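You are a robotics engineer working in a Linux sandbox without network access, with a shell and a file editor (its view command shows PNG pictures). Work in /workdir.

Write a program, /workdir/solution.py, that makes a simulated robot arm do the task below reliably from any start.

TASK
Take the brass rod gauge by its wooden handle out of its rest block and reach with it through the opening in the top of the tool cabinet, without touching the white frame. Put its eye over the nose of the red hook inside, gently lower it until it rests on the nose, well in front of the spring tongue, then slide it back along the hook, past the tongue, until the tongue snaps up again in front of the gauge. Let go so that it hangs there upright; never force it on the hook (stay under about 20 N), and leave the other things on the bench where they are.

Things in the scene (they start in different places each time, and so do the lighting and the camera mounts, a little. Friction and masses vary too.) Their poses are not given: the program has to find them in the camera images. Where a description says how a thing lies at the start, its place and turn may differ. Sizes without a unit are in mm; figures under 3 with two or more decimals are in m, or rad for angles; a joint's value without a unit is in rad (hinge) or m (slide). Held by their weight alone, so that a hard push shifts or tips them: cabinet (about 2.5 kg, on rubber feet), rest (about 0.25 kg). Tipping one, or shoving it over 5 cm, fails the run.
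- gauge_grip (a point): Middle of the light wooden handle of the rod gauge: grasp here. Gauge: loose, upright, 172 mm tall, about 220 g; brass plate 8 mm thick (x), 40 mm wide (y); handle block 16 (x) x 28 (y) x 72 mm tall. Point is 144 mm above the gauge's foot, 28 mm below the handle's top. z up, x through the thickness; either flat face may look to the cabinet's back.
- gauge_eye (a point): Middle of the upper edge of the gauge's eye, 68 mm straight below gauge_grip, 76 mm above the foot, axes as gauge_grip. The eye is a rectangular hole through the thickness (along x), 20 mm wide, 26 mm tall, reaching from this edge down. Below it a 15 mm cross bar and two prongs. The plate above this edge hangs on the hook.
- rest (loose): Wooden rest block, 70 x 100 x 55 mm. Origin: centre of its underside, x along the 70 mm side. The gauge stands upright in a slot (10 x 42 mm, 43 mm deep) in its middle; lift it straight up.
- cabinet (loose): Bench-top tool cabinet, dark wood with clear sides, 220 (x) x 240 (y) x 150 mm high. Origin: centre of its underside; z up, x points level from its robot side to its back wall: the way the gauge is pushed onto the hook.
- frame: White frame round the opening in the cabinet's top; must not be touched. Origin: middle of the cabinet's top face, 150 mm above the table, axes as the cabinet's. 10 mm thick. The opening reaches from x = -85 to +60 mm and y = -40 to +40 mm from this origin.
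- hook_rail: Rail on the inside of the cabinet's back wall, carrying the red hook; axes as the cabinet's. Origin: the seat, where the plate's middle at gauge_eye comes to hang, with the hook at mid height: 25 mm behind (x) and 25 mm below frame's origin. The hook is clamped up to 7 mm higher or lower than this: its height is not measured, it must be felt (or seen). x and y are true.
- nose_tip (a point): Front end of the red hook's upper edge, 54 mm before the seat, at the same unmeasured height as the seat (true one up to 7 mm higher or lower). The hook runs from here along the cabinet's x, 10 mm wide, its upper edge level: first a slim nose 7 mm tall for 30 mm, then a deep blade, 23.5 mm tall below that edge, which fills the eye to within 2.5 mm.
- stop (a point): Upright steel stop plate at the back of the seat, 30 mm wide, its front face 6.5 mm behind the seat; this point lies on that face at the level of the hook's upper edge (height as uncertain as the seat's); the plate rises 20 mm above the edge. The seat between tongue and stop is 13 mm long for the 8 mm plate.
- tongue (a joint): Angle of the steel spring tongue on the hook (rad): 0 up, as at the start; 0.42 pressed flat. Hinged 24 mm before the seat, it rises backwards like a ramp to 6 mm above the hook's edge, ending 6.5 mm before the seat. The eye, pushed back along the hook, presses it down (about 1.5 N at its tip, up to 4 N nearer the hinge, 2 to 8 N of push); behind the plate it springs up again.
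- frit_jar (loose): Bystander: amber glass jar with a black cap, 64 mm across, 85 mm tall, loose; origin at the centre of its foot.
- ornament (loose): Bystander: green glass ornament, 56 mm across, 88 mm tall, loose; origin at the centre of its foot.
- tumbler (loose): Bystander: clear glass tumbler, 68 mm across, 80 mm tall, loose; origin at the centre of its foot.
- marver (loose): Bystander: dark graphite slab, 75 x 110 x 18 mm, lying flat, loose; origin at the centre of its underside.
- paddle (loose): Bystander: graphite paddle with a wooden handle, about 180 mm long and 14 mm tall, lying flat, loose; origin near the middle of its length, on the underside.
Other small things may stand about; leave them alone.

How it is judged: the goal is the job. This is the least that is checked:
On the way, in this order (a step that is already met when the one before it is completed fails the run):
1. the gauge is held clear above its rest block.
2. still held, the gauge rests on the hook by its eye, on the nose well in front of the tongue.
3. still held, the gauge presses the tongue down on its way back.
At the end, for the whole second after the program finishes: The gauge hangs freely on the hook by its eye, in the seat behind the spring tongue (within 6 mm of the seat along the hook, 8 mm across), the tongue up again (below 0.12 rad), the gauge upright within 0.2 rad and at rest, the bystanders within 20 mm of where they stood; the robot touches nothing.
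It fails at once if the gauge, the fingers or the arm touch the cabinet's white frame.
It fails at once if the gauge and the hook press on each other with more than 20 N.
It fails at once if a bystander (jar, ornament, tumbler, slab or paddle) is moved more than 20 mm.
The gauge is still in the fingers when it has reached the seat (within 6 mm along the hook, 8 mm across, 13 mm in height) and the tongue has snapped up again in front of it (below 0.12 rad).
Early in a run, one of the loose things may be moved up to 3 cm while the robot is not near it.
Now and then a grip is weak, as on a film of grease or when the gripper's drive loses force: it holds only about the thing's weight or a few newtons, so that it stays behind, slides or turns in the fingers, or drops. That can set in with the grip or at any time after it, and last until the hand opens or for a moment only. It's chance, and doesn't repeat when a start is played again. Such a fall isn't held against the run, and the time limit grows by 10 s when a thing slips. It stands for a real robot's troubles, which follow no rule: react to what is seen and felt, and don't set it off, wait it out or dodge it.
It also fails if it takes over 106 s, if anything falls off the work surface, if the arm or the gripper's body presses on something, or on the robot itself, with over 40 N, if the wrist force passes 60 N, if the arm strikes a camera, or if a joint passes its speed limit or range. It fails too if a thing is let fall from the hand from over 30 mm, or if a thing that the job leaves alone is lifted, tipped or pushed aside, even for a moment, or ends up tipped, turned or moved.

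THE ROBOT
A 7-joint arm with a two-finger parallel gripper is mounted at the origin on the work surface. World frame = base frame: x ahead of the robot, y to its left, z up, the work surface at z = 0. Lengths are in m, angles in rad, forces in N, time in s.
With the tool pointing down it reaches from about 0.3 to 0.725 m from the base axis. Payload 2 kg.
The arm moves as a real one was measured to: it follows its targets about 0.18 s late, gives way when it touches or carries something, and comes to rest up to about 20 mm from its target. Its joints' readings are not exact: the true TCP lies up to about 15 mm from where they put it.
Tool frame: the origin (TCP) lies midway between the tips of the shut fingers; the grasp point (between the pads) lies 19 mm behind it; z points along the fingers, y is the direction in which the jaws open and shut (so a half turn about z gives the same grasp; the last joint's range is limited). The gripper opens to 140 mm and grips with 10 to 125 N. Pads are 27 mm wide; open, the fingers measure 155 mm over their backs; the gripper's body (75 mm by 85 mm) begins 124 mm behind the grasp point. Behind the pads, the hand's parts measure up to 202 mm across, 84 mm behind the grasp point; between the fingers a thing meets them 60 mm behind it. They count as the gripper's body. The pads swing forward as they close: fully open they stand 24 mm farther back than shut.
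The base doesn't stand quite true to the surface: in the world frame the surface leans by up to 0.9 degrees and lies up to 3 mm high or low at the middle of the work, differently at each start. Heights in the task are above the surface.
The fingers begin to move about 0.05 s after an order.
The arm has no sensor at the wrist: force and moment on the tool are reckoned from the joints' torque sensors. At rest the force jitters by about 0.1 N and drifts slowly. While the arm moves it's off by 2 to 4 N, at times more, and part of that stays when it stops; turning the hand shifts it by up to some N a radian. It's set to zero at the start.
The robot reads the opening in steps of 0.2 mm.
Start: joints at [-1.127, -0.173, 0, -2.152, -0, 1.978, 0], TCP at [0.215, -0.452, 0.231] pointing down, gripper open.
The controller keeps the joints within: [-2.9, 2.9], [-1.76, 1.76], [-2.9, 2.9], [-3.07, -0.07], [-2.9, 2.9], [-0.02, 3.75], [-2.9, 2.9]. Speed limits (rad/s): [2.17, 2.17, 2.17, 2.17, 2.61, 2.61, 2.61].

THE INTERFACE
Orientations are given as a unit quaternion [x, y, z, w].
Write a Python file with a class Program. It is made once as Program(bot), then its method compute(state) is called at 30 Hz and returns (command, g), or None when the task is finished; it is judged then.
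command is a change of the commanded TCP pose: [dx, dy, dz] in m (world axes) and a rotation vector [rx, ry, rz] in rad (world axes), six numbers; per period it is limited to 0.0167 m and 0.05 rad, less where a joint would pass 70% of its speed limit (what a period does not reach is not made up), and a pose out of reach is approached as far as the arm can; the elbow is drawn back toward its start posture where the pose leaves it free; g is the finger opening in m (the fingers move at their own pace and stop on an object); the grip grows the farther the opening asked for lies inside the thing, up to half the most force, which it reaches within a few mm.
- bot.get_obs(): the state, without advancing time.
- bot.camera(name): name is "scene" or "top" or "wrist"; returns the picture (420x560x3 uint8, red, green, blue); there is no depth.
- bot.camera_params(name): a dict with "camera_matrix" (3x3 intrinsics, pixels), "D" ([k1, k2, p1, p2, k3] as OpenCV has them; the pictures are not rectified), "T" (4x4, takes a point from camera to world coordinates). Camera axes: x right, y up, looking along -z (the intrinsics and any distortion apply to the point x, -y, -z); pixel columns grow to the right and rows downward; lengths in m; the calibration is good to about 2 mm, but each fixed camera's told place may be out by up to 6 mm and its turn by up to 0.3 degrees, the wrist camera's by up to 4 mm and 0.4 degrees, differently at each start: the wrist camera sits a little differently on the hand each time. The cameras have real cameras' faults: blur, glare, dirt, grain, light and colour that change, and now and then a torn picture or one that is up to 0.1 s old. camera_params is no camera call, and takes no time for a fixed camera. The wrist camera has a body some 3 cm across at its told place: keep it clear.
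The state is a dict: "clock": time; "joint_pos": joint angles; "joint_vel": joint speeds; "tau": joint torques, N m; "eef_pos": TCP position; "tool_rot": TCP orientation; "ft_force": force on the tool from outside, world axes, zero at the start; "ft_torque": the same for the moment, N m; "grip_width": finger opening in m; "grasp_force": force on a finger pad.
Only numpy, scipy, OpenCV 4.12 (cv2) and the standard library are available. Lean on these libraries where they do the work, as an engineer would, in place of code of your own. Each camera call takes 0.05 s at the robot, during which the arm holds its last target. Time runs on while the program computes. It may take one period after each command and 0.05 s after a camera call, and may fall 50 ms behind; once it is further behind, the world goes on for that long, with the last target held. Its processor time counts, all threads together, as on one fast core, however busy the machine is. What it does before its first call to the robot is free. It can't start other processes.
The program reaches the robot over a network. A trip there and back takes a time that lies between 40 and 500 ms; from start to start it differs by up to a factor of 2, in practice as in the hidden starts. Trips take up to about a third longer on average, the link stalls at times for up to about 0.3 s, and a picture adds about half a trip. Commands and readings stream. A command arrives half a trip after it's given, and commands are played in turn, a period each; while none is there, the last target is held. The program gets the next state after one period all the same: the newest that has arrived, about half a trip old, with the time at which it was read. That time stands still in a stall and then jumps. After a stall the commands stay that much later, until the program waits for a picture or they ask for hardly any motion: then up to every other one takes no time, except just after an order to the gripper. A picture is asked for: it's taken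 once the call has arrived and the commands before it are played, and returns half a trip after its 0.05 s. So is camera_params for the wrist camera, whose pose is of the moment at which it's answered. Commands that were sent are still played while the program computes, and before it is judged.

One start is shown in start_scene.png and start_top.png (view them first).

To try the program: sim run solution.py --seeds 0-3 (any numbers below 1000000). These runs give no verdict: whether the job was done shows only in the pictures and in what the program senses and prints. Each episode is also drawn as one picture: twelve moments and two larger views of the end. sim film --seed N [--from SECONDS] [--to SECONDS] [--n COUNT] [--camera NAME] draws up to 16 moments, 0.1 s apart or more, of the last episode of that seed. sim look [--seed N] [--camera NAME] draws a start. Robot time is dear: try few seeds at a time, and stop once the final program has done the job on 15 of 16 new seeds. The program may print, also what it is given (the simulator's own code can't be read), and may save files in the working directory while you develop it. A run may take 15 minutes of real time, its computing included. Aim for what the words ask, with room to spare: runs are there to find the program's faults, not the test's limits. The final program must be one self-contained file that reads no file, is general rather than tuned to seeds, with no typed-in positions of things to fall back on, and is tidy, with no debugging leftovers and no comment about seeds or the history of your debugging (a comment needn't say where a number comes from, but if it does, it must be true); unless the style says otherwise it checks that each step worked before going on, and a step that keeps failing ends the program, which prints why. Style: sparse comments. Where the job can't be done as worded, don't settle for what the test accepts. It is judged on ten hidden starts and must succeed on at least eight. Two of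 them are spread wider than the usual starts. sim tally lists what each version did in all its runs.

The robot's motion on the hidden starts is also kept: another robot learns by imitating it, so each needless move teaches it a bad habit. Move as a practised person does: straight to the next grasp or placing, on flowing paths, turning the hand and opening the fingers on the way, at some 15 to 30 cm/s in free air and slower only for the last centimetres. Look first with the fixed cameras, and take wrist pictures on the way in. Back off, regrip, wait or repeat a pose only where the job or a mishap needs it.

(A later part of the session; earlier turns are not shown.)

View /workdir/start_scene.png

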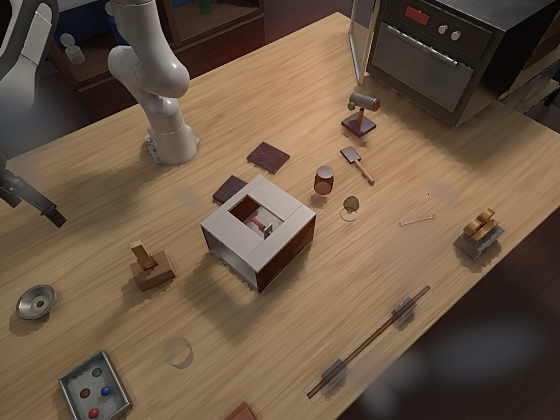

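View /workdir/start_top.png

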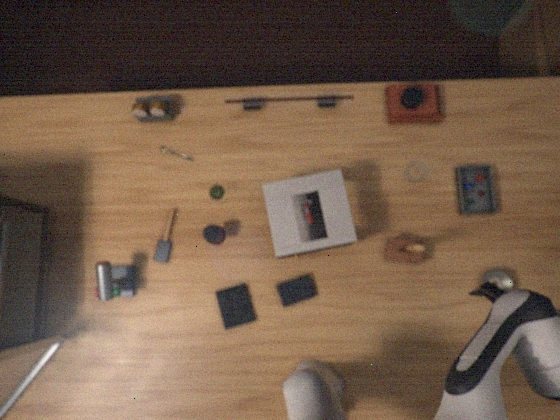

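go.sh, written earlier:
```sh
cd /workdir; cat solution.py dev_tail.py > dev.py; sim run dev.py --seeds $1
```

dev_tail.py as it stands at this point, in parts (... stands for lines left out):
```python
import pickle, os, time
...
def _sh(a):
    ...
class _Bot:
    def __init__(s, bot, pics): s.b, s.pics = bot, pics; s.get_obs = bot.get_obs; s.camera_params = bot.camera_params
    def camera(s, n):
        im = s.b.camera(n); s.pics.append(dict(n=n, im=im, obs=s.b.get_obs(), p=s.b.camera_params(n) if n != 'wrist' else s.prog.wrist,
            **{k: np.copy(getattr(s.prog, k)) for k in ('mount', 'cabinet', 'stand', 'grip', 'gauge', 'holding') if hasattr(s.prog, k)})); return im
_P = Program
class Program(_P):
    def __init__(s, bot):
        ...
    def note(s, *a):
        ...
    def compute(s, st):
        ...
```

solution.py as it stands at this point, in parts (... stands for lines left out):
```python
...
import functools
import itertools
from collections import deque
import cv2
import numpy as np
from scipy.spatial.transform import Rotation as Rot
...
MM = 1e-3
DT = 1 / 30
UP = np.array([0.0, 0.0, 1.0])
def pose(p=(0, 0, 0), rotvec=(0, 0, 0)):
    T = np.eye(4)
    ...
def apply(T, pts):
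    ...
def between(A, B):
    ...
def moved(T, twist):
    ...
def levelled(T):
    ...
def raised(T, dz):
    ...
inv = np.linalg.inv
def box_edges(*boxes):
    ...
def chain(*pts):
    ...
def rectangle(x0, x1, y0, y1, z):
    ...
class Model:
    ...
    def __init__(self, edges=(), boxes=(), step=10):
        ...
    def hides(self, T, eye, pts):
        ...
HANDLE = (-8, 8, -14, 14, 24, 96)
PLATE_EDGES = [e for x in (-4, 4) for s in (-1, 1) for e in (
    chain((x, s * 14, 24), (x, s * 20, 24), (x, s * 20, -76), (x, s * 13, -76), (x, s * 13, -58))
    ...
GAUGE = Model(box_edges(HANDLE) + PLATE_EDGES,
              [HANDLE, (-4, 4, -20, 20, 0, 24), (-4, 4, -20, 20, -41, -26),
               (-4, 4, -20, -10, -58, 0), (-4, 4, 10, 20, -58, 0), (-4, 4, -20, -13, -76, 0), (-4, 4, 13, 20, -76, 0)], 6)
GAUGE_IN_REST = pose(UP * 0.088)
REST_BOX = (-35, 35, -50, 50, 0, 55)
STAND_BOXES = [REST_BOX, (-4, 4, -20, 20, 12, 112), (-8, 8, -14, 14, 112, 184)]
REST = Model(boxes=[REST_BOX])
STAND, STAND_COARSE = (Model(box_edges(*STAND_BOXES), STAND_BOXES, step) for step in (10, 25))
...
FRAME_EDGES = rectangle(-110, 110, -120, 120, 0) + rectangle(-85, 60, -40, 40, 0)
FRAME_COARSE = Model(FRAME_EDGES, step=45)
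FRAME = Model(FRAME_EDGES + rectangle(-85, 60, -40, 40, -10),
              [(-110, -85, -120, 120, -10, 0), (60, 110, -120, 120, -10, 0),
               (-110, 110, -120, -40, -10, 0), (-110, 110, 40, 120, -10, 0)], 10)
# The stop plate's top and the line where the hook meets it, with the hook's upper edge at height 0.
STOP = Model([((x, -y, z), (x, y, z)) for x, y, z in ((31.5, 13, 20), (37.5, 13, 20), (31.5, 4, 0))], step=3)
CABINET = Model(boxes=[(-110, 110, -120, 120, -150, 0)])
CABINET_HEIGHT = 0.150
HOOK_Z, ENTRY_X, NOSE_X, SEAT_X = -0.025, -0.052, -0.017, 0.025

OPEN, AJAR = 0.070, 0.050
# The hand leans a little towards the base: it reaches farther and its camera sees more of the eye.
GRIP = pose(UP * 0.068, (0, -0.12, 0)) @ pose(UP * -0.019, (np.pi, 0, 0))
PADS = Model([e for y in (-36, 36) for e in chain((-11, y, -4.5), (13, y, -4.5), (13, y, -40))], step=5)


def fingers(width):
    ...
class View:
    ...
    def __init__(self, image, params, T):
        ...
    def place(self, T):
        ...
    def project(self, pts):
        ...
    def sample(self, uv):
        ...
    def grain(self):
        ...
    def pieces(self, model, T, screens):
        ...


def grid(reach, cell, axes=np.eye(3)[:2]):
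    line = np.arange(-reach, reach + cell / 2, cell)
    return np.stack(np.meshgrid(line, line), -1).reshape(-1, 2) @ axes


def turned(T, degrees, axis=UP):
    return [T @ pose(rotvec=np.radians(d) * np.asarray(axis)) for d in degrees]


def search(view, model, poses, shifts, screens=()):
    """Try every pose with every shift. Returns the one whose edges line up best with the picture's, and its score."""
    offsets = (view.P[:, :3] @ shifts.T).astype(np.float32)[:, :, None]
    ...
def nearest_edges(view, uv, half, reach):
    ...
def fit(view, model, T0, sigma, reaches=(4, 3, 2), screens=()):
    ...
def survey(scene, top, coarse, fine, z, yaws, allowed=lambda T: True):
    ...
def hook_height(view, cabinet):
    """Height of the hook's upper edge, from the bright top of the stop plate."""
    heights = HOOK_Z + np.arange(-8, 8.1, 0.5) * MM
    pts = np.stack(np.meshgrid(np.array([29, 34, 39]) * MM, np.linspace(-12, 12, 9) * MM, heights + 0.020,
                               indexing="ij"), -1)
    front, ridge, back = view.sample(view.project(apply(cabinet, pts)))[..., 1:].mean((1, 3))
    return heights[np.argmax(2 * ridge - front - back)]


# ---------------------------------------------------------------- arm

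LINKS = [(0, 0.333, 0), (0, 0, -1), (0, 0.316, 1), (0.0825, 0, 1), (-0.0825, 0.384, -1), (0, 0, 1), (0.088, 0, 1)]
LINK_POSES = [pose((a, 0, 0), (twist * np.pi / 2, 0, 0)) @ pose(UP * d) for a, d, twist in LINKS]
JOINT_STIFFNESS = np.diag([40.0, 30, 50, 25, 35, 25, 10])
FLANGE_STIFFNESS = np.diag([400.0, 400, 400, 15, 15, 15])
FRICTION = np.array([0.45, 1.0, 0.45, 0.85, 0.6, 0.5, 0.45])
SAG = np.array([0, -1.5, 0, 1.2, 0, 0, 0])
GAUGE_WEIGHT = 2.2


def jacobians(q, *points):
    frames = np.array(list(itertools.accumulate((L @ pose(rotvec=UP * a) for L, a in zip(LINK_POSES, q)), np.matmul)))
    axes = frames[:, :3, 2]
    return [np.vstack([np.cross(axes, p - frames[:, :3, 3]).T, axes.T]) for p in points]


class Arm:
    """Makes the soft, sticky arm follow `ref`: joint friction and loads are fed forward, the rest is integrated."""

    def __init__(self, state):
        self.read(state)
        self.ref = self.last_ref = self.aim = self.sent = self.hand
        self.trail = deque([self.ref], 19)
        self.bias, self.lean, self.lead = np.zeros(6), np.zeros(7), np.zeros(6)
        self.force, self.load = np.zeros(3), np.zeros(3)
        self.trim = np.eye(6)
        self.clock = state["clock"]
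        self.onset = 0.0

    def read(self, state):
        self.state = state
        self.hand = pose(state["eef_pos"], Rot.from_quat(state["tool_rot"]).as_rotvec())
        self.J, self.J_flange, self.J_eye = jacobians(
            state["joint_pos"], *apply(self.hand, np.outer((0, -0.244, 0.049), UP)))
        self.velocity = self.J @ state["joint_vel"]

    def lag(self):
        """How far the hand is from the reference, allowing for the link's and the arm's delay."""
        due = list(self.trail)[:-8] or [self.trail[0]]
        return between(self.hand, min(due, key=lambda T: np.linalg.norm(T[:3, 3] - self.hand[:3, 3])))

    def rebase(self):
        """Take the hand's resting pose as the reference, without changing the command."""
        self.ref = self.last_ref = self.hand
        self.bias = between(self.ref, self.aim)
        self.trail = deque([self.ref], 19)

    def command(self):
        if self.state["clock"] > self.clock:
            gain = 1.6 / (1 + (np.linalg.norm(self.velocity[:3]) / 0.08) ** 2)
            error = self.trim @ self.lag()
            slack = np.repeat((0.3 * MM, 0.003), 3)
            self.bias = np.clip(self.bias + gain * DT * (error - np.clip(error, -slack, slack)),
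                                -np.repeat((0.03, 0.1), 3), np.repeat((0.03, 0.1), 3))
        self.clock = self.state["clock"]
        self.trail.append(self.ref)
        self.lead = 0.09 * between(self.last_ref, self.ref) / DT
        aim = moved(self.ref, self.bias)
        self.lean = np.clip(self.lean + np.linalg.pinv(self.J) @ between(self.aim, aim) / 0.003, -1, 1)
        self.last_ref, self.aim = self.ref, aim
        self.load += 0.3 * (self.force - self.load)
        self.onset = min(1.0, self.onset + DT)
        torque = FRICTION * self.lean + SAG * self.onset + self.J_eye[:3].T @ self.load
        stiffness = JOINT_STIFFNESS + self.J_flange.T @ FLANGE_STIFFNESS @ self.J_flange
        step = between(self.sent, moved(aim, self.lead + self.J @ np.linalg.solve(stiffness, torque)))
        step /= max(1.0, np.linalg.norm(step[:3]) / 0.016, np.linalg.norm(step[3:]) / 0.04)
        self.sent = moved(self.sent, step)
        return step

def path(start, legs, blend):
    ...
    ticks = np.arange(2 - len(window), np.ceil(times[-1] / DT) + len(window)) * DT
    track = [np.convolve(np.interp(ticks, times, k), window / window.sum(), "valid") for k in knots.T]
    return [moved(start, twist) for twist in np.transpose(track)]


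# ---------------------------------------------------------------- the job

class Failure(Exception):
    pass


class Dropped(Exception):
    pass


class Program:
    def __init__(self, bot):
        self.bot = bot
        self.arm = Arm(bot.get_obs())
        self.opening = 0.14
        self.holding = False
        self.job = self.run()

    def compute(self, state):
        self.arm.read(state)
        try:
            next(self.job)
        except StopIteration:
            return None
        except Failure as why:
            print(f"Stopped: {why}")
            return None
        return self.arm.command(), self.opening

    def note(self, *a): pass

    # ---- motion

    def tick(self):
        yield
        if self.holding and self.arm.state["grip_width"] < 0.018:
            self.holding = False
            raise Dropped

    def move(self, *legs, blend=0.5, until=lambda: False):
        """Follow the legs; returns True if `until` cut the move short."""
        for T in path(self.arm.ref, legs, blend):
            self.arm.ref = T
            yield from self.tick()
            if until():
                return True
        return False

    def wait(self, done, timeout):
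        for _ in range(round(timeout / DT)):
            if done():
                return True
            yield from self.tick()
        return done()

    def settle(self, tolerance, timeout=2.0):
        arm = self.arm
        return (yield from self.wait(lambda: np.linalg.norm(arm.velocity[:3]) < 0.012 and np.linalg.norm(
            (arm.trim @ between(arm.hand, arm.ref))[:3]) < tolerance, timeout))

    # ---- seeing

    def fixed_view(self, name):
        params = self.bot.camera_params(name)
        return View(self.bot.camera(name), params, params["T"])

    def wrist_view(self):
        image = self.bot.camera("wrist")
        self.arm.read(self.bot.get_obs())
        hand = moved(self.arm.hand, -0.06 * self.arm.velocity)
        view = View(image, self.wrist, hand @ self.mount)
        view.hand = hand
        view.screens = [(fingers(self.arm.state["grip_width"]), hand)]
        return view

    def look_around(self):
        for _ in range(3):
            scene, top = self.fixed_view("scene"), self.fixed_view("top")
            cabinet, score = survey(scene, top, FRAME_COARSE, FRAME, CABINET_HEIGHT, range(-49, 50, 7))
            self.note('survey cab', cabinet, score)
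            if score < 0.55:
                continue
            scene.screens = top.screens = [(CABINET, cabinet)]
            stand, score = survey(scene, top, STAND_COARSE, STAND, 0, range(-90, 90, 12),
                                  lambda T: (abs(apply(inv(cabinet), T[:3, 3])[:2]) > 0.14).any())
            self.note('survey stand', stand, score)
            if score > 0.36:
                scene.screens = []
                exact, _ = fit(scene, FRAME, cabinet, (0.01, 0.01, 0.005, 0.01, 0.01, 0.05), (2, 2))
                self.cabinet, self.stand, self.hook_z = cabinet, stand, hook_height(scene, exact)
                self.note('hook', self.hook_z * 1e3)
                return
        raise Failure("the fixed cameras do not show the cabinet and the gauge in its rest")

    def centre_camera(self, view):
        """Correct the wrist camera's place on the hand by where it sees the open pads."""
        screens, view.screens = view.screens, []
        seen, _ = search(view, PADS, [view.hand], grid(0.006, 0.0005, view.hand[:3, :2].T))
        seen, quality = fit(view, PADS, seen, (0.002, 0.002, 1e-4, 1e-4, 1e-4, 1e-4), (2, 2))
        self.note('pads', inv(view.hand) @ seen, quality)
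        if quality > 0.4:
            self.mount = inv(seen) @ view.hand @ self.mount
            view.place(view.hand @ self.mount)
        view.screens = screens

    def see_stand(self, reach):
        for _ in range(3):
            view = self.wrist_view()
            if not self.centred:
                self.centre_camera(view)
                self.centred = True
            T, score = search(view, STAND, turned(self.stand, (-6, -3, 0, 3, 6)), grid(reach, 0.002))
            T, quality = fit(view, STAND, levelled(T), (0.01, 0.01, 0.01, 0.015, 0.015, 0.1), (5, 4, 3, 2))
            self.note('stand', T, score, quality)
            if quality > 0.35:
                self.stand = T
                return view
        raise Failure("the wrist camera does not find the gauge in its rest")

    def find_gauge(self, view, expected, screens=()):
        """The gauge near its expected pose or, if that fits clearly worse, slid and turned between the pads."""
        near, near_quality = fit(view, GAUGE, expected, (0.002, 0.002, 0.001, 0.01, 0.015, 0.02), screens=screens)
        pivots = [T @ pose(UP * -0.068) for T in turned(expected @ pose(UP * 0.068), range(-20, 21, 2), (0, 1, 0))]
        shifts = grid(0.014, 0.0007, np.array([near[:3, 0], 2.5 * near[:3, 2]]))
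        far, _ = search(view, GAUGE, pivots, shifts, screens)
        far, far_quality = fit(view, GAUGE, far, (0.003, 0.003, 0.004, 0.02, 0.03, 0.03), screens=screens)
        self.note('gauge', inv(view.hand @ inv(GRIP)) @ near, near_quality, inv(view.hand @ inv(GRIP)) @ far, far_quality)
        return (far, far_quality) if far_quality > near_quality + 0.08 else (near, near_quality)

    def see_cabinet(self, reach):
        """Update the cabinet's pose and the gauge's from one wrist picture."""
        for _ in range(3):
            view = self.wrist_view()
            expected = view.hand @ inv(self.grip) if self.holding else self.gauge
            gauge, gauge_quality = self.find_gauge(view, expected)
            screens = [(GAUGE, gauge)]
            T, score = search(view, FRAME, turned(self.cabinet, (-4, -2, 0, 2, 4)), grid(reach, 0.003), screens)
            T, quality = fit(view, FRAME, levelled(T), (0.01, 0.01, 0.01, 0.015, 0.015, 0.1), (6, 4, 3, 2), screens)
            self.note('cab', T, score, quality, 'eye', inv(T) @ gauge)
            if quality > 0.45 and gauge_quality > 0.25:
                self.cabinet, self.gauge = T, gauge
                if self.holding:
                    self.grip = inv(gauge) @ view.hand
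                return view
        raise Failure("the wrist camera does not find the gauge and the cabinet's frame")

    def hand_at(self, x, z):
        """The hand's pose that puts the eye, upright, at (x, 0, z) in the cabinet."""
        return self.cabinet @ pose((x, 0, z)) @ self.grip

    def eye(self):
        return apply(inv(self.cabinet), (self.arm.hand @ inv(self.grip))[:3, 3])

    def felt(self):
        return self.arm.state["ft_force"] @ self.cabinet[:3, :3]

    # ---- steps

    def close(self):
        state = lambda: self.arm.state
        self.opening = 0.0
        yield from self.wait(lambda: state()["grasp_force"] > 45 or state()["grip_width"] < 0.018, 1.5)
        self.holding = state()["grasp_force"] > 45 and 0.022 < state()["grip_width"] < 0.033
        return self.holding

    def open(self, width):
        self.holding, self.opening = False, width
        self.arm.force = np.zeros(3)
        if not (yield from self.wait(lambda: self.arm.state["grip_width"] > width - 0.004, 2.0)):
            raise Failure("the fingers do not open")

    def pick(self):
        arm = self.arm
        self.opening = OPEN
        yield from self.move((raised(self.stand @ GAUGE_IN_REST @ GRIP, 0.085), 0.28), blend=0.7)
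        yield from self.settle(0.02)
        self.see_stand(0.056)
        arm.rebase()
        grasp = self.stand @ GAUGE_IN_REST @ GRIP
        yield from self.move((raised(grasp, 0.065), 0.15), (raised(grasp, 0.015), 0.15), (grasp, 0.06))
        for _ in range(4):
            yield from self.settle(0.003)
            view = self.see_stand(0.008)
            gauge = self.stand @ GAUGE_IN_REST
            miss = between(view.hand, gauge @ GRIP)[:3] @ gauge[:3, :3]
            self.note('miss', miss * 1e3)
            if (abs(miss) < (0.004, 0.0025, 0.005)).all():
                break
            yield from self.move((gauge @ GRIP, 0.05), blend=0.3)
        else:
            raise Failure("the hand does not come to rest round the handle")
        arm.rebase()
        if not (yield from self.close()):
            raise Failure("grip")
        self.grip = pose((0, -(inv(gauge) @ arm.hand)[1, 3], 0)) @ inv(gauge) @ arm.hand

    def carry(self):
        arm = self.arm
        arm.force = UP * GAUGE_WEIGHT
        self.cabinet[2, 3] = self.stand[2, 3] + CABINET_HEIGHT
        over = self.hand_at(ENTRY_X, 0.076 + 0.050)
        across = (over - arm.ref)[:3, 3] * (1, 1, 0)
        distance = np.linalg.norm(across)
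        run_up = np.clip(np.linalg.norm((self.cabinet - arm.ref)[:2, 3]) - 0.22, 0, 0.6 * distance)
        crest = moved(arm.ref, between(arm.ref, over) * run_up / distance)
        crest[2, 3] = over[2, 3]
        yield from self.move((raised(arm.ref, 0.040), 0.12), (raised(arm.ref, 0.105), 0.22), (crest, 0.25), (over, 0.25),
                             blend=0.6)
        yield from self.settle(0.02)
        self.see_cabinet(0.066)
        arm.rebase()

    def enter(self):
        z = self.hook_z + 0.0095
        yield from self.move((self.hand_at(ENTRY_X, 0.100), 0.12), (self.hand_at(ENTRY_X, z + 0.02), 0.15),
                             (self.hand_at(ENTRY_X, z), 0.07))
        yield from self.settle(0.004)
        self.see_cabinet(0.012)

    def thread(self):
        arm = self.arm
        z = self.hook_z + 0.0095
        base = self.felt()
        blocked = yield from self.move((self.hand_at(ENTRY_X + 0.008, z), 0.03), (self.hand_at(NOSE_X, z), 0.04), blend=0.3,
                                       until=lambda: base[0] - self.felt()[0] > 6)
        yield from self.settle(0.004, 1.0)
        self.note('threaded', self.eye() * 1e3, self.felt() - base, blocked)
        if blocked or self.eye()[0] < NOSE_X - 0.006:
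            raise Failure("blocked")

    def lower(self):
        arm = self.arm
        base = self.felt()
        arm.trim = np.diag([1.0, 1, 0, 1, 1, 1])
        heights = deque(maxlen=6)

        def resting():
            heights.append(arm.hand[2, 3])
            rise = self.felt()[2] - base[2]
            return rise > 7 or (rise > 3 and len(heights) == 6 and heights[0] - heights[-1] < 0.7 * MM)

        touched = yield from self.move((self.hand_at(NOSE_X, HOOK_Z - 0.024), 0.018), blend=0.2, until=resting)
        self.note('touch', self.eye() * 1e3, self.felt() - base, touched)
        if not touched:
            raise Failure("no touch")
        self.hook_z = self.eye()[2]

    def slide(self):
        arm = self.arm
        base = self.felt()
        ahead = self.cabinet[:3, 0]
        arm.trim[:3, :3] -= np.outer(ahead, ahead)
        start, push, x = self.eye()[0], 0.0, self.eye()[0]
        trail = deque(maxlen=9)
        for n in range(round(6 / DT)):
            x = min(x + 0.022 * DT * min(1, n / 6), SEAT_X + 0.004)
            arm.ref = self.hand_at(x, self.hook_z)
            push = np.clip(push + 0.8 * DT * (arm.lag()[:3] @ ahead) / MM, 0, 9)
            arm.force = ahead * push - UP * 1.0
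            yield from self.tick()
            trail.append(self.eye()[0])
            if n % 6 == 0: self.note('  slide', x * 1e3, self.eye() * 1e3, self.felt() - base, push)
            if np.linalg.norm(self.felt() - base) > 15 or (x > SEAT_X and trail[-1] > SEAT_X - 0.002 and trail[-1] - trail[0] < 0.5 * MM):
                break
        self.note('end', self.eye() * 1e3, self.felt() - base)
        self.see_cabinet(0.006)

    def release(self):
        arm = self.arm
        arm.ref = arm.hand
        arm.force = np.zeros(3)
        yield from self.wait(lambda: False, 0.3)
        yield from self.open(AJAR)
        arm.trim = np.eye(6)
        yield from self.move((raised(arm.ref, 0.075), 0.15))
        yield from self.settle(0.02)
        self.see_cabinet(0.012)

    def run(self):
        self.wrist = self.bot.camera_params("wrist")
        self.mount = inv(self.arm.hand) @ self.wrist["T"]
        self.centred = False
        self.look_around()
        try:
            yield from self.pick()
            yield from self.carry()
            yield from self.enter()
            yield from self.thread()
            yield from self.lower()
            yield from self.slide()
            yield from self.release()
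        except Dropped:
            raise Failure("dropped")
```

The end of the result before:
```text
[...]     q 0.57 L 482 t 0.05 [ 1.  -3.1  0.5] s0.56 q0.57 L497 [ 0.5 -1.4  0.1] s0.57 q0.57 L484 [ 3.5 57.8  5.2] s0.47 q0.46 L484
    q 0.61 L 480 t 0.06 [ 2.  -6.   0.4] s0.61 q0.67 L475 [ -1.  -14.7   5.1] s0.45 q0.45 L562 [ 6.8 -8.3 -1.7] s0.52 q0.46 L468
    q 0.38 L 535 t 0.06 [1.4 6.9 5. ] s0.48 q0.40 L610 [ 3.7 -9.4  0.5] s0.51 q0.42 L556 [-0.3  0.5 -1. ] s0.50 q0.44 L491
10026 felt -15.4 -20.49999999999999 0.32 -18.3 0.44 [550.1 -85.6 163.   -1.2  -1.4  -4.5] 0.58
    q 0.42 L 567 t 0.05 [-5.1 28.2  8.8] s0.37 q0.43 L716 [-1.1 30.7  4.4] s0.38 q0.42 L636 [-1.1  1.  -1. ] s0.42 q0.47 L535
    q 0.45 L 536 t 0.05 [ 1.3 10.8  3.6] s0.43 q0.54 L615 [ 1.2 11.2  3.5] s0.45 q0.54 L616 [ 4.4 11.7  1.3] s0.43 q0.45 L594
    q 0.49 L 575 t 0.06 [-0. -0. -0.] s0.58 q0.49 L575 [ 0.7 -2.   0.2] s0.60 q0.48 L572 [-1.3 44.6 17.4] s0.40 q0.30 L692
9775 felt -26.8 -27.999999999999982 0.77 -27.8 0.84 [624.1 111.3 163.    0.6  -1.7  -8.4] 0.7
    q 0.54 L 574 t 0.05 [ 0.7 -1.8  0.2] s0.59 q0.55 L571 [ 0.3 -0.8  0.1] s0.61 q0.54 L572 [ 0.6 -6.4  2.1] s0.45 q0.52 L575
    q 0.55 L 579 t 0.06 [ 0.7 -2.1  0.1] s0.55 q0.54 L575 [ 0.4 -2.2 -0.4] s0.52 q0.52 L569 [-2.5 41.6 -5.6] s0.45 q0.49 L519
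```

```bash
cd /workdir; python - <<'E'
s=open('solution.py').read()
def rep(a,b):
    global s
    assert a in s,a
    s=s.replace(a,b)
rep('''def turned(T, degrees, axis=UP):
    return [T @ pose(rotvec=np.radians(d) * np.asarray(axis)) for d in degrees]''','''def turned(T, degrees, axis=UP, pivot=0.0):
    """T turned by each angle about one of its own axes, through a point at height `pivot`."""
    return [T @ pose(UP * pivot, np.radians(d) * np.asarray(axis)) @ pose(UP * -pivot) for d in degrees]''')
rep("HOOK_Z, ENTRY_X, NOSE_X, SEAT_X = -0.025, -0.052, -0.017, 0.025","HOOK_Z, ENTRY_X, TIP_X, NOSE_X, SEAT_X = -0.025, -0.052, -0.029, -0.019, 0.025\nEYE_PLAY = 0.0095")
rep("OPEN, AJAR = 0.070, 0.050","OPEN, AJAR = 0.070, 0.044")
rep("np.array([29, 34, 39])","np.array([29.5, 34.5, 39.5])")
rep("FRICTION = np.array([0.45, 1.0, 0.45, 0.85, 0.6, 0.5, 0.45])","FRICTION = np.array([0.12, 0.95, 0.12, 0.8, 0.5, 0.48, 0.42])")
a=s.index('class Arm:');b=s.index('def path(')
s=s[:a]+'''class Arm:
    """Makes the soft, sticky arm follow `ref`: joint friction and `force` are fed forward, what remains is integrated."""

    def __init__(self, state):
        self.read(state)
        self.ref = self.aim = self.sent = self.hand
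        self.trail = deque([self.ref], 21)
        self.bias, self.lean, self.load = np.zeros(6), np.zeros(7), np.zeros(7)
        self.force = np.zeros(3)
        self.yielding = np.zeros((0, 3))  # directions left to the contact
        self.clock = state["clock"]

    def read(self, state):
        self.state = state
        self.hand = pose(state["eef_pos"], Rot.from_quat(state["tool_rot"]).as_rotvec())
        self.J, self.J_flange, self.J_eye = jacobians(
            state["joint_pos"], *apply(self.hand, np.outer((0, -0.244, 0.049), UP)))
        self.velocity = self.J @ state["joint_vel"]
        self.speed = np.linalg.norm(self.velocity[:3])

    def lag(self):
        """How far the hand is from the reference, allowing for the link's and the arm's delay."""
        due = list(self.trail)[:-9] or [self.trail[0]]
        return between(self.hand, min(due, key=lambda T: np.linalg.norm(T[:3, 3] - self.hand[:3, 3])))

    def command(self):
        if self.state["clock"] > self.clock:
            error = self.lag()
            error[:3] -= self.yielding @ error[:3] @ self.yielding
            slack, limit = np.repeat((0.4 * MM, 0.003), 3), np.repeat((0.02, 0.06), 3)
            gain = 1.3 / (1 + (self.speed / 0.08) ** 2)
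            self.bias = np.clip(self.bias + gain * DT * (error - np.clip(error, -slack, slack)), -limit, limit)
        self.clock = self.state["clock"]
        self.trail.append(self.ref)
        aim = moved(self.ref, self.bias)
        self.lean = np.clip(self.lean + np.linalg.pinv(self.J) @ between(self.aim, aim) / 0.003, -1, 1)
        self.aim = aim
        self.load += 0.25 * (SAG + self.J_eye[:3].T @ self.force - self.load)
        stiffness = JOINT_STIFFNESS + self.J_flange.T @ FLANGE_STIFFNESS @ self.J_flange
        give = self.J @ np.linalg.solve(stiffness, FRICTION * self.lean + self.load)
        step = between(self.sent, moved(aim, give))
        step /= max(1.0, np.linalg.norm(step[:3]) / 0.014, np.linalg.norm(step[3:]) / 0.04)
        self.sent = moved(self.sent, step)
        return step


'''+s[b:]
a=s.index('class Failure')
s=s[:a]+'''class Failure(Exception):
    pass


class Dropped(Failure):
    pass


class Program:
    def __init__(self, bot):
        self.bot = bot
        self.arm = Arm(bot.get_obs())
        self.wrist = bot.camera_params("wrist")
        self.mount = inv(self.arm.hand) @ self.wrist["T"]
        self.centred = self.holding = self.on_hook = False
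        self.opening = OPEN
        self.cabinet = self.stand = self.gauge = self.hook_z = None
        self.grip = GRIP  # the hand's pose in the gauge's axes
        self.job = self.run()

    def compute(self, state):
        self.arm.read(state)
        try:
            next(self.job)
        except StopIteration:
            return None
        except Failure as why:
            print(f"Stopped: {why}.")
            return None
        return self.arm.command(), self.opening

    def note(self, *a): pass

    # ---- moving and feeling

    def tick(self):
        yield
        if self.holding and self.arm.state["grip_width"] < 0.018:
            self.holding = False
            raise Dropped("the gauge slipped out of the fingers and fell where it cannot be taken up again")

    def move(self, *legs, blend=0.5, until=lambda: False):
        """Follow the legs; returns True if `until` cut the move short."""
        for T in path(self.arm.ref, legs, blend):
            self.arm.ref = T
            yield from self.tick()
            if until():
                return True
        return False

    def wait(self, done, timeout):
        for _ in range(round(timeout / DT)):
            if done():
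                return True
            yield from self.tick()
        return done()

    def settle(self, tolerance, timeout=1.5):
        arm = self.arm
        yield from self.wait(
            lambda: arm.speed < 0.012 and np.linalg.norm((arm.ref - arm.hand)[:3, 3]) < tolerance, timeout)

    def weak(self):
        return self.arm.state["grasp_force"] < 35

    def felt(self):
        return self.arm.state["ft_force"] @ self.cabinet[:3, :3]

    def eye(self):
        """Where the held gauge's eye is in the cabinet."""
        return (inv(self.cabinet) @ self.arm.hand @ inv(self.grip))[:3, 3]

    def hand_at(self, x, z):
        """The hand's pose that puts the eye, upright, at (x, 0, z) in the cabinet."""
        return self.cabinet @ pose((x, 0, z)) @ self.grip

    def close(self, gauge):
        self.opening = 0.0
        yield from self.wait(lambda: self.arm.state["grip_width"] < 0.030 and not self.weak(), 1.2)
        self.holding = self.arm.state["grip_width"] > 0.022 and not self.weak()
        self.grip = inv(gauge) @ self.arm.hand
        self.grip[1, 3] = 0.0  # the pads centre the handle
        return self.holding

    def open(self, width):
        self.holding, self.opening = False, width
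        self.arm.force = np.zeros(3)
        if not (yield from self.wait(lambda: self.arm.state["grip_width"] > width - 0.004, 2.0)):
            raise Failure("the fingers do not open")

    # ---- seeing

    def fixed_view(self, name):
        params = self.bot.camera_params(name)
        return View(self.bot.camera(name), params, params["T"])

    def wrist_view(self):
        """A wrist picture and the hand's pose when it was taken."""
        image = self.bot.camera("wrist")
        self.arm.read(self.bot.get_obs())
        hand = moved(self.arm.hand, -0.06 * self.arm.velocity)
        view = View(image, self.wrist, hand @ self.mount)
        if not self.centred:
            self.centre_camera(view, hand)
        view.screens = [(fingers(self.arm.state["grip_width"]), hand)]
        return view, hand

    def centre_camera(self, view, hand):
        """Correct the wrist camera's sideways place on the hand by where it sees the open pads."""
        seen, _ = search(view, PADS, [hand], grid(0.007, 0.0005, hand[:3, :2].T))
        seen, quality = fit(view, PADS, seen, (0.002, 0.002, 1e-4, 1e-4, 1e-4, 1e-4), (2, 2))
        self.note('pads', inv(hand) @ seen, quality)
        if quality > 0.35:
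            self.mount[1, 3] -= (inv(hand) @ seen)[1, 3]
            view.place(hand @ self.mount)
            self.centred = True

    def look_around(self):
        for _ in range(4):
            scene, top = self.fixed_view("scene"), self.fixed_view("top")
            cabinet, score = survey(scene, top, FRAME_COARSE, FRAME, CABINET_HEIGHT, range(-49, 50, 7))
            self.note('survey cab', cabinet, score)
            if score < 0.55:
                continue
            self.hook_z = hook_height(scene, cabinet)
            scene.screens = top.screens = [(CABINET, cabinet)]
            stand, score = survey(scene, top, STAND_COARSE, STAND, 0, range(-84, 91, 12),
                                  lambda T: (abs(apply(inv(cabinet), T[:3, 3])[:2]) > 0.14).any())
            self.note('survey stand', stand, score, self.hook_z * 1e3)
            if score > 0.35:
                self.cabinet, self.stand = cabinet, stand
                return
        raise Failure("the fixed cameras do not show the cabinet and the gauge in its rest")

    def see_stand(self, reach):
        """Update the poses of the rest and of the gauge in it from a wrist picture."""
        for _ in range(3):
            view, hand = self.wrist_view()
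            T, _ = search(view, STAND, turned(self.stand, (-6, -3, 0, 3, 6)), grid(reach, 0.002))
            starts = [P for R in turned(T, (-2, 0, 2), (1, 0, 0), 0.055) for P in turned(R, (-1.5, 0, 1.5), (0, 1, 0), 0.055)]
            T, quality = max((fit(view, STAND, P, (0.01, 0.01, 0.01, 0.02, 0.02, 0.1)) for P in starts),
                             key=lambda c: c[1])
            gauge, gauge_quality = fit(view, GAUGE, T @ GAUGE_IN_REST, (0.001, 0.001, 0.0003, 0.01, 0.005, 0.01),
                                       (3, 2), [(REST, T)])
            self.note('stand', T, quality, inv(T) @ gauge, gauge_quality)
            if quality > 0.3 and gauge_quality > 0.2:
                self.stand, self.gauge = T, gauge
                return hand
        raise Failure("the wrist camera does not find the gauge in its rest")

    def find_gauge(self, view, hand):
        """The gauge where it is expected or, if that fits clearly worse, where a slip has left it."""
        expected = hand @ inv(self.grip) if self.holding else self.gauge
        if self.on_hook:
            expected = raised(expected, self.hook_z - (inv(self.cabinet) @ expected)[2, 3])
            sigma, pivot = (0.003, 0.003, 0.001, 0.02, 0.02, 0.03), 0.0
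            shifts = grid(0.035, 0.0007, self.cabinet[:3, :2].T * [[1], [0.1]])[::3]
        else:
            sigma, pivot = (0.002, 0.002, 0.002, 0.01, 0.015, 0.02), 0.068
            shifts = grid(0.045, 0.002, expected[:3, [0, 2]].T * [[0.1], [1]])
        best, quality = fit(view, GAUGE, expected, sigma)
        self.note('gauge', inv(hand @ inv(GRIP)) @ best, quality)
        bar = quality + 0.06
        for degrees in np.arange(-19, 20, 2).reshape(-1, 2):
            T, _ = search(view, GAUGE, turned(expected, degrees, (0, 1, 0), pivot), shifts)
            T, q = fit(view, GAUGE, T, sigma)
            merit = q - min(0.08, 0.01 * abs(degrees.mean()))
            if merit > bar:
                best, quality, bar = T, q, merit
                self.note('  SLIPPED', inv(hand @ inv(GRIP)) @ best, quality)
        return best, quality

    def see_cabinet(self, reach):
        """Update the poses of the cabinet and of the gauge from a wrist picture."""
        for _ in range(3):
            view, hand = self.wrist_view()
            gauge, gauge_quality = self.find_gauge(view, hand)
            view.screens.append((GAUGE, gauge))
            T, _ = search(view, FRAME, turned(self.cabinet, (-4, -2, 0, 2, 4)), grid(reach, 0.003))
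            T, quality = fit(view, FRAME, T, (0.01, 0.01, 0.01, 0.015, 0.015, 0.1), (8, 6, 4, 3, 2))
            self.note('cab', T, 0, quality, 'eye', inv(T) @ gauge)
            if quality > 0.4 and gauge_quality > 0.25:
                self.cabinet, self.gauge = T, gauge
                if self.holding:
                    self.grip = inv(gauge) @ hand
                return view
        raise Failure("the wrist camera does not find the gauge and the cabinet's frame")

    def see_hook(self, view):
        heights = np.outer(np.arange(-9, 9.1, 0.5) * MM, self.cabinet[:3, 2])
        stop, score = search(view, STOP, [self.cabinet @ pose(UP * HOOK_Z)], heights)
        self.note('hook', (inv(self.cabinet) @ stop)[2, 3] * 1e3, score)
        if score > 0.4:
            self.hook_z = (self.hook_z + (inv(self.cabinet) @ stop)[2, 3]) / 2

    # ---- steps

    def approach(self):
        """Bring the open fingers down round the handle."""
        self.opening = OPEN
        yield from self.move((raised(self.stand @ GAUGE_IN_REST @ GRIP, 0.085), 0.28), blend=0.8)
        yield from self.settle(0.02)
        self.see_stand(0.06)
        # A level thing seen tilted reveals the error in the hand's angle, and so the drift on the way down.
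        grasp = pose(0.085 * (self.stand[:3, 2] - UP)) @ self.gauge @ GRIP
        yield from self.move((raised(grasp, 0.065), 0.16), (raised(grasp, 0.015), 0.16), (grasp, 0.07))

    def grasp(self):
        """Close on the handle and draw the gauge out of its slot; returns False if the grip does not hold."""
        for _ in range(4):
            yield from self.settle(0.004)
            hand = self.see_stand(0.012)
            miss = between(hand, self.gauge @ GRIP)[:3] @ self.gauge[:3, :3]
            self.note('miss', miss * 1e3)
            if (abs(miss) < (0.005, 0.003, 0.006)).all():
                return (yield from self.close(self.gauge))
            yield from self.move((self.gauge @ GRIP, 0.04), blend=0.3)
        raise Failure("the hand does not come to rest round the handle")

    def carry(self):
        """Lift the gauge and take it over the opening; returns False, back at the rest, if the grip fails at once."""
        arm = self.arm
        start = arm.ref
        arm.force = UP * GAUGE_WEIGHT
        self.cabinet[2, 3] = self.stand[2, 3] + CABINET_HEIGHT
        over = self.hand_at(ENTRY_X, 0.125)
        way = between(start, over)
        run_up = (np.linalg.norm((self.cabinet - start)[:2, 3]) - 0.22) / np.linalg.norm(way[:2])
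        crest = moved(start, way * np.clip(run_up, 0, 0.6))
        crest[2, 3] = over[2, 3]
        if (yield from self.move((raised(start, 0.040), 0.12), (raised(start, 0.105), 0.22), (crest, 0.26), (over, 0.26),
                                 blend=0.7, until=lambda: self.weak() and arm.ref[2, 3] < start[2, 3] + 0.035)):
            arm.force = np.zeros(3)
            yield from self.move((start, 0.08), blend=0.3)
            yield from self.settle(0.006)
            return False
        yield from self.settle(0.02)
        return True

    def fetch(self):
        yield from self.approach()
        for _ in range(4):
            try:
                if (yield from self.grasp()) and (yield from self.carry()):
                    return
                self.note('REGRIP in rest')
                yield from self.open(OPEN)
            except Dropped:
                if np.linalg.norm((self.arm.hand - self.stand)[:2, 3]) > 0.06:
                    raise
                self.note('DROPPED at rest')
                yield from self.open(OPEN)
                yield from self.approach()
        raise Failure("the grip on the gauge keeps failing")

    def enter(self):
        self.see_cabinet(0.072)
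        self.cabinet = pose(0.14 * (self.cabinet[:3, 2] - UP)) @ self.cabinet
        z = self.hook_z + EYE_PLAY
        yield from self.move((self.hand_at(ENTRY_X, 0.103), 0.15), (self.hand_at(ENTRY_X, z + 0.02), 0.17),
                             (self.hand_at(ENTRY_X, z), 0.08), blend=0.6)
        yield from self.settle(0.006)
        self.see_hook(self.see_cabinet(0.015))

    def thread(self):
        """Put the eye over the nose; if the nose meets the plate, back off and try at another height."""
        arm = self.arm
        for offset in (0, 0.006, -0.006, 0.012):
            z = self.hook_z + EYE_PLAY + offset
            legs = [(self.hand_at(ENTRY_X + 0.008, z), 0.04), (self.hand_at(NOSE_X, z), 0.04)]
            if (abs(self.eye()[1:] - (0, z)) > (0.003, 0.006)).any():
                yield from self.move(legs.pop(0), blend=0.3)
                yield from self.settle(0.003, 1.0)
            base = self.felt()
            blocked = yield from self.move(*legs, blend=0.3, until=lambda: base[0] - self.felt()[0] > 7)
            if not blocked:
                yield from self.wait(lambda: self.eye()[0] > NOSE_X - 0.003, 1.0)
            self.note('threaded', self.eye() * 1e3, self.felt() - base, blocked)
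            if self.eye()[0] > TIP_X + 0.004:
                return
            yield from self.move((self.hand_at(ENTRY_X, z), 0.05), blend=0.3)
            yield from self.settle(0.005)
            self.see_cabinet(0.009)
        raise Failure("the eye does not go over the nose")

    def lower(self):
        """Let the eye down onto the hook; returns True if the hook was felt to carry it."""
        arm = self.arm
        base = self.felt()
        heights = deque(maxlen=6)

        def resting():
            heights.append(arm.hand[2, 3])
            rise = self.felt()[2] - base[2]
            return rise > 7 or (rise > 3 and len(heights) == 6 and heights[0] - heights[-1] < 0.7 * MM)

        def sliding():
            return self.weak() and self.eye()[2] < self.hook_z - 0.002

        arm.yielding = UP[None]
        x = max(NOSE_X, self.eye()[0] - 0.004)
        stopped = yield from self.move((self.hand_at(x, self.hook_z - 0.018), 0.018), blend=0.2,
                                       until=lambda: resting() or sliding())
        if not stopped:
            stopped = yield from self.wait(resting, 0.5)
        touched = stopped and not self.weak()
        self.note('touch', self.eye() * 1e3, self.felt() - base, touched, self.hook_z * 1e3)
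        if touched:
            self.hook_z = self.eye()[2]
        return touched

    def slide(self):
        """Push the eye back along the hook, bearing lightly on it, until the stop plate halts it."""
        arm = self.arm
        base = self.felt()
        ahead = self.cabinet[:3, 0]
        arm.yielding = np.array([UP, ahead])
        x, push = self.eye()[0], 0.0
        track = deque(maxlen=8)
        for n in range(round(6 / DT)):
            x = min(x + 0.026 * DT * min(1, n / 5), SEAT_X + 0.006)
            push = np.clip(push + 0.5 * DT * (arm.lag()[:3] @ ahead) / MM, 0, 8)
            arm.ref, arm.force = self.hand_at(x, self.hook_z), ahead * push - UP
            yield from self.tick()
            track.append(self.eye()[0])
            halted = len(track) == 8 and track[-1] > SEAT_X - 0.001 and track[-1] - track[0] < 0.5 * MM
            if n % 6 == 0: self.note('  slide', x * 1e3, self.eye() * 1e3, self.felt() - base, push)
            if halted or self.weak() or np.linalg.norm(self.felt() - base) > 12:
                break
        self.note('end', self.eye() * 1e3, self.felt() - base, push)
        arm.force = np.zeros(3)
        yield from self.move((self.hand_at(self.eye()[0], self.hook_z), 0.06), blend=0.15)

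    def check_on_hook(self):
        """Look at the gauge on the hook; returns whether it is in the seat and whether it is upright."""
        self.see_cabinet(0.009)
        seen = inv(self.cabinet) @ self.gauge
        if seen[0, 3] < TIP_X + 0.002 or abs(seen[1, 3]) > 0.008:
            raise Failure("the gauge is not on the hook")
        return seen[0, 3] > SEAT_X - 0.0015, seen[2, 2] > np.cos(0.08)

    def regrip(self):
        """Let the gauge hang on the hook and take it afresh."""
        for _ in range(3):
            self.note('REGRIP on hook')
            yield from self.open(AJAR)
            self.arm.yielding = np.zeros((0, 3))
            self.gauge = self.cabinet @ pose((inv(self.cabinet) @ self.gauge)[:3, 3])
            yield from self.move((self.gauge @ GRIP, 0.05))
            yield from self.settle(0.004)
            self.check_on_hook()
            if np.linalg.norm((self.gauge @ GRIP - self.arm.hand)[:3, 3]) > 0.003:
                yield from self.move((self.gauge @ GRIP, 0.05), blend=0.3)
                yield from self.settle(0.003)
            if (yield from self.close(self.gauge)):
                return
        raise Failure("the grip on the gauge keeps failing")

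    def seat(self):
        for attempt in range(5):
            try:
                if attempt == 0:
                    yield from self.thread()
                    self.on_hook = True
                    ready = yield from self.lower()
                if ready:
                    yield from self.slide()
            except Dropped:
                if self.eye()[0] < TIP_X:
                    raise
                self.on_hook = True
                self.gauge = self.arm.hand @ inv(self.grip)
                yield from self.open(AJAR)
            seated, upright = self.check_on_hook()
            if seated and upright:
                return
            if not self.holding or self.weak() or not upright or not ready or attempt > 1:
                yield from self.regrip()
            ready = True
        raise Failure("the gauge does not slide past the tongue into the seat")

    def release(self):
        yield from self.open(AJAR)
        self.arm.yielding = np.zeros((0, 3))
        yield from self.move((raised(self.arm.ref, 0.075), 0.16))
        yield from self.settle(0.02)
        if not all(self.check_on_hook()):
            raise Failure("the gauge did not stay upright in the seat")

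    def run(self):
        self.look_around()
        yield from self.fetch()
        yield from self.enter()
        yield from self.seat()
        yield from self.release()
        print("The gauge hangs in the seat.")
'''
rep('''    """Height of the hook's upper edge, from the bright top of the stop plate."""
''','''    """Height of the hook's upper edge, from the bright top of the stop plate in the scene picture."""
    cabinet, _ = fit(view, FRAME, cabinet, (0.01, 0.01, 0.005, 0.01, 0.01, 0.05), (2, 2))
''')
open('solution.py','w').write(s)
E
sed -i "s/'holding') if hasattr(s.prog, k)/'holding','on_hook','hook_z') if getattr(s.prog, k, None) is not None/" dev_tail.py
bash go.sh 3-8 | grep -v "  slide"
```

```text
seed 3: ran (7.72 s, 0.52 s of it while the program computed)
  peaks (forces smoothed over 0.04 s; joint_speed as a share of its limit): {'wrist_N': 2.72, 'joint_speed': 0.2}
  printed:
    0.1 survey cab [647.9  49.7 150.    0.    0.    2.7] 0.88
    0.1 survey stand [ 392.  -238.2   -0.     0.     0.     9.7] 0.46 -32.00
    4.1 pads [ 0.5 -0.7  0.   0.   0.   0. ] 0.59
    4.1 stand [ 392.1 -249.2    2.2   -1.2   -0.9    8.6] 0.61 [-0.2  0.1 88.   0.2  0.2  0.3] 0.63
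    5.8 stand [ 392.9 -246.9    2.1   -1.1   -0.9    8.9] 0.64 [-0.2  0.  88.   0.   0.1 -0.1] 0.63
    5.8 miss [3.7 0.7 0.2]
    Traceback (most recent call last):
      File "/workdir/dev.py", line 762, in compute
        try: r = super().compute(st)
                 ~~~~~~~~~~~~~~~^^^^
      File "/workdir/dev.py", line 367, in compute
        next(self.job)
        ~~~~^^^^^^^^^^
      File "/workdir/dev.py", line 735, in run
        yield from self.fetch()
      File "/workdir/dev.py", line 587, in fetch
        if (yield from self.grasp()) and (yield from self.carry()):
            ^^^^^^^^^^^^^^^^^^^^^^^
      File "/workdir/dev.py", line 559, in grasp
        return (yield from self.close(self.gauge))
                ^^^^^^^^^^^^^^^^^^^^^^^^^^^^^^^^^
      File "/workdir/dev.py", line 422, in close
        yield from self.wait(lambda: self.arm.state["grip_width"] < 0.030 and not self.weak(), 1.2)
      File "/workdir/dev.py", line 396, in wait
        if done():
           ~~~~^^
      File "/workdir/dev.py", line 422, in <lambda>
        yield from self.wait(lambda: self.arm.state["grip_width"] < 0.030 and not self.weak(), 1.2)
                                                                                  ~~~~~~~~~^^
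    TypeError: 'bool' object is not callable
    
    saved 9937_3052_22235
seed 4: ran (8.21 s, 0.56 s of it while the program computed)
  peaks (forces smoothed over 0.04 s; joint_speed as a share of its limit): {'wrist_N': 2.04, 'joint_speed': 0.18}
  printed:
    0.1 survey cab [570.5 121.3 150.    0.    0.  -12. ] 0.88
    0.1 survey stand [ 436.7 -199.1    0.     0.     0.    14.9] 0.55 -24.50
    4.7 pads [ 1.3 -0.7  0.  -0.  -0.   0. ] 0.37
    4.7 stand [ 452.4 -210.8    7.    -1.5   -0.    14.4] 0.57 [-0.6  0.1 88.   0.   0.3  0.1] 0.69
    6.3 stand [ 453.  -208.9    7.4   -1.3   -0.1   14.5] 0.50 [-0.4 -0.1 87.9 -0.1  0.2 -0.1] 0.53
    6.3 miss [-0.9 -1.4  0.3]
    Traceback (most recent call last):
      File "/workdir/dev.py", line 762, in compute
        try: r = super().compute(st)
                 ~~~~~~~~~~~~~~~^^^^
      File "/workdir/dev.py", line 367, in compute
        next(self.job)
        ~~~~^^^^^^^^^^
      File "/workdir/dev.py", line 735, in run
        yield from self.fetch()
      File "/workdir/dev.py", line 587, in fetch
        if (yield from self.grasp()) and (yield from self.carry()):
            ^^^^^^^^^^^^^^^^^^^^^^^
      File "/workdir/dev.py", line 559, in grasp
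        return (yield from self.close(self.gauge))
                ^^^^^^^^^^^^^^^^^^^^^^^^^^^^^^^^^
      File "/workdir/dev.py", line 422, in close
        yield from self.wait(lambda: self.arm.state["grip_width"] < 0.030 and not self.weak(), 1.2)
      File "/workdir/dev.py", line 396, in wait
        if done():
           ~~~~^^
      File "/workdir/dev.py", line 422, in <lambda>
        yield from self.wait(lambda: self.arm.state["grip_width"] < 0.030 and not self.weak(), 1.2)
                                                                                  ~~~~~~~~~^^
    TypeError: 'bool' object is not callable
    
    saved 10152_2732_22236
seed 5: ran (8.05 s, 0.57 s of it while the program computed)
  peaks (forces smoothed over 0.04 s; joint_speed as a share of its limit): {'wrist_N': 1.31, 'joint_speed': 0.16}
  printed:
    0.1 survey cab [577.1 -16.3 150.    0.    0.   -5.8] 0.89
    0.1 survey stand [ 501.  -336.9   -0.     0.     0.   -17.6] 0.49 -32.00
    4.1 pads [-1.3 -1.2  0.  -0.  -0.  -0. ] 0.43
    4.1 stand [ 500.4 -344.3    0.3   -0.3   -0.6  -19. ] 0.59 [-0.   0.3 88.   0.2 -0.  -0.1] 0.64
    6.0 stand [ 501.7 -342.5   -0.5   -0.3   -0.7  -19.1] 0.59 [ 0.   0.1 88.   0.1 -0.  -0. ] 0.63
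    6.0 miss [ 0.1  1.1 -0.3]
    Traceback (most recent call last):
      File "/workdir/dev.py", line 762, in compute
        try: r = super().compute(st)
                 ~~~~~~~~~~~~~~~^^^^
      File "/workdir/dev.py", line 367, in compute
        next(self.job)
        ~~~~^^^^^^^^^^
      File "/workdir/dev.py", line 735, in run
        yield from self.fetch()
      File "/workdir/dev.py", line 587, in fetch
        if (yield from self.grasp()) and (yield from self.carry()):
            ^^^^^^^^^^^^^^^^^^^^^^^
      File "/workdir/dev.py", line 559, in grasp
        return (yield from self.close(self.gauge))
                ^^^^^^^^^^^^^^^^^^^^^^^^^^^^^^^^^
      File "/workdir/dev.py", line 422, in close
        yield from self.wait(lambda: self.arm.state["grip_width"] < 0.030 and not self.weak(), 1.2)
      File "/workdir/dev.py", line 396, in wait
        if done():
           ~~~~^^
      File "/workdir/dev.py", line 422, in <lambda>
        yield from self.wait(lambda: self.arm.state["grip_width"] < 0.030 and not self.weak(), 1.2)
                                                                                  ~~~~~~~~~^^
    TypeError: 'bool' object is not callable
    
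    saved 9968_3167_22235
seed 6: ran (9.62 s, 0.56 s of it while the program computed)
  peaks (forces smoothed over 0.04 s; joint_speed as a share of its limit): {'wrist_N': 1.67, 'joint_speed': 0.33}
  printed:
    0.1 survey cab [523.2 -77.4 150.    0.    0.   -3.3] 0.83
    0.1 survey stand [382.8 379.3   0.    0.    0.    6.9] 0.55 -18.50
    5.8 pads [ 2.9 -1.8  0.  -0.  -0.  -0. ] 0.76
    5.8 stand [398.2 377.4  11.    0.3  -0.7   6.3] 0.45 [ 0.1 -0.1 88.  -0.1 -0.  -0. ] 0.58
    7.6 stand [398.2 378.8  11.9   0.5  -1.1   4.1] 0.44 [ 0.1  0.1 88.   0.  -0.1  0.1] 0.58
    7.6 miss [0.2 1.3 1.6]
    Traceback (most recent call last):
      File "/workdir/dev.py", line 762, in compute
        try: r = super().compute(st)
                 ~~~~~~~~~~~~~~~^^^^
      File "/workdir/dev.py", line 367, in compute
        next(self.job)
        ~~~~^^^^^^^^^^
      File "/workdir/dev.py", line 735, in run
        yield from self.fetch()
      File "/workdir/dev.py", line 587, in fetch
        if (yield from self.grasp()) and (yield from self.carry()):
            ^^^^^^^^^^^^^^^^^^^^^^^
      File "/workdir/dev.py", line 559, in grasp
        return (yield from self.close(self.gauge))
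                ^^^^^^^^^^^^^^^^^^^^^^^^^^^^^^^^^
      File "/workdir/dev.py", line 422, in close
        yield from self.wait(lambda: self.arm.state["grip_width"] < 0.030 and not self.weak(), 1.2)
      File "/workdir/dev.py", line 396, in wait
        if done():
           ~~~~^^
      File "/workdir/dev.py", line 422, in <lambda>
        yield from self.wait(lambda: self.arm.state["grip_width"] < 0.030 and not self.weak(), 1.2)
                                                                                  ~~~~~~~~~^^
    TypeError: 'bool' object is not callable
    
    saved 10026_3000_22236
seed 7: ran (9.72 s, 0.49 s of it while the program computed)
  peaks (forces smoothed over 0.04 s; joint_speed as a share of its limit): {'wrist_N': 2.61, 'joint_speed': 0.31}
  printed:
    0.1 survey cab [630.2 125.3 150.    0.    0.   -7.8] 0.90
    0.1 survey stand [369.  249.9   0.    0.    0.   11.8] 0.44 -29.50
    5.1 pads [ 3.6 -0.   0.  -0.  -0.  -0. ] 0.49
    5.1 stand [387.8 242.2   7.8  -0.1  -1.2   9.4] 0.53 [ 0.2  0.  88.  -0.  -0.   0.5] 0.67
    6.8 stand [386.3 246.8  10.6   0.4  -1.7  11.1] 0.59 [-0.   0.  88.  -0.   0.1  0.2] 0.64
    6.8 miss [0.  3.7 1.8]
    7.8 stand [386.7 246.2  10.2   0.2  -1.7  11.6] 0.56 [-0.1  0.1 88.   0.   0.1  0.3] 0.64
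    7.8 miss [ 0.7 -2.5 -1.4]
    Traceback (most recent call last):
      File "/workdir/dev.py", line 762, in compute
        try: r = super().compute(st)
                 ~~~~~~~~~~~~~~~^^^^
      File "/workdir/dev.py", line 367, in compute
        next(self.job)
        ~~~~^^^^^^^^^^
      File "/workdir/dev.py", line 735, in run
        yield from self.fetch()
      File "/workdir/dev.py", line 587, in fetch
        if (yield from self.grasp()) and (yield from self.carry()):
            ^^^^^^^^^^^^^^^^^^^^^^^
      File "/workdir/dev.py", line 559, in grasp
        return (yield from self.close(self.gauge))
                ^^^^^^^^^^^^^^^^^^^^^^^^^^^^^^^^^
      File "/workdir/dev.py", line 422, in close
        yield from self.wait(lambda: self.arm.state["grip_width"] < 0.030 and not self.weak(), 1.2)
      File "/workdir/dev.py", line 396, in wait
        if done():
           ~~~~^^
      File "/workdir/dev.py", line 422, in <lambda>
        yield from self.wait(lambda: self.arm.state["grip_width"] < 0.030 and not self.weak(), 1.2)
                                                                                  ~~~~~~~~~^^
    TypeError: 'bool' object is not callable
    
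    saved 9775_3207_22244
seed 8: ran (7.79 s, 0.49 s of it while the program computed)
  peaks (forces smoothed over 0.04 s; joint_speed as a share of its limit): {'wrist_N': 2.23, 'joint_speed': 0.28}
  printed:
    0.1 survey cab [626.2 103.3 150.    0.    0.    8.1] 0.87
    0.1 survey stand [ 575.3 -412.3   -0.     0.     0.   -16.1] 0.51 -21.00
    4.2 pads [ 2.8  0.8  0.  -0.  -0.   0. ] 0.51
    4.2 stand [ 572.7 -421.3    9.5   -0.9   -0.3  -16.2] 0.56 [-0.4  0.  88.  -0.   0.1  0.1] 0.53
    5.9 stand [ 574.7 -420.9   10.4   -1.    -0.8  -16.6] 0.53 [-0.3  0.  88.   0.   0.2  0.1] 0.46
    5.9 miss [0.6 1.4 2.7]
    Traceback (most recent call last):
      File "/workdir/dev.py", line 762, in compute
        try: r = super().compute(st)
                 ~~~~~~~~~~~~~~~^^^^
      File "/workdir/dev.py", line 367, in compute
        next(self.job)
        ~~~~^^^^^^^^^^
      File "/workdir/dev.py", line 735, in run
        yield from self.fetch()
      File "/workdir/dev.py", line 587, in fetch
        if (yield from self.grasp()) and (yield from self.carry()):
            ^^^^^^^^^^^^^^^^^^^^^^^
      File "/workdir/dev.py", line 559, in grasp
        return (yield from self.close(self.gauge))
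                ^^^^^^^^^^^^^^^^^^^^^^^^^^^^^^^^^
      File "/workdir/dev.py", line 422, in close
        yield from self.wait(lambda: self.arm.state["grip_width"] < 0.030 and not self.weak(), 1.2)
      File "/workdir/dev.py", line 396, in wait
        if done():
           ~~~~^^
      File "/workdir/dev.py", line 422, in <lambda>
        yield from self.wait(lambda: self.arm.state["grip_width"] < 0.030 and not self.weak(), 1.2)
                                                                                  ~~~~~~~~~^^
    TypeError: 'bool' object is not callable
    
    saved 10286_2912_22243
seed 3 drawn, picture: /workdir/pics/film_28_3.png
seed 4 drawn, picture: /workdir/pics/film_28_4.png
seed 5 drawn, picture: /workdir/pics/film_28_5.png
seed 6 drawn, picture: /workdir/pics/film_28_6.png
seed 7 drawn, picture: /workdir/pics/film_28_7.png
seed 8 drawn, picture: /workdir/pics/film_28_8.png
6 run
```

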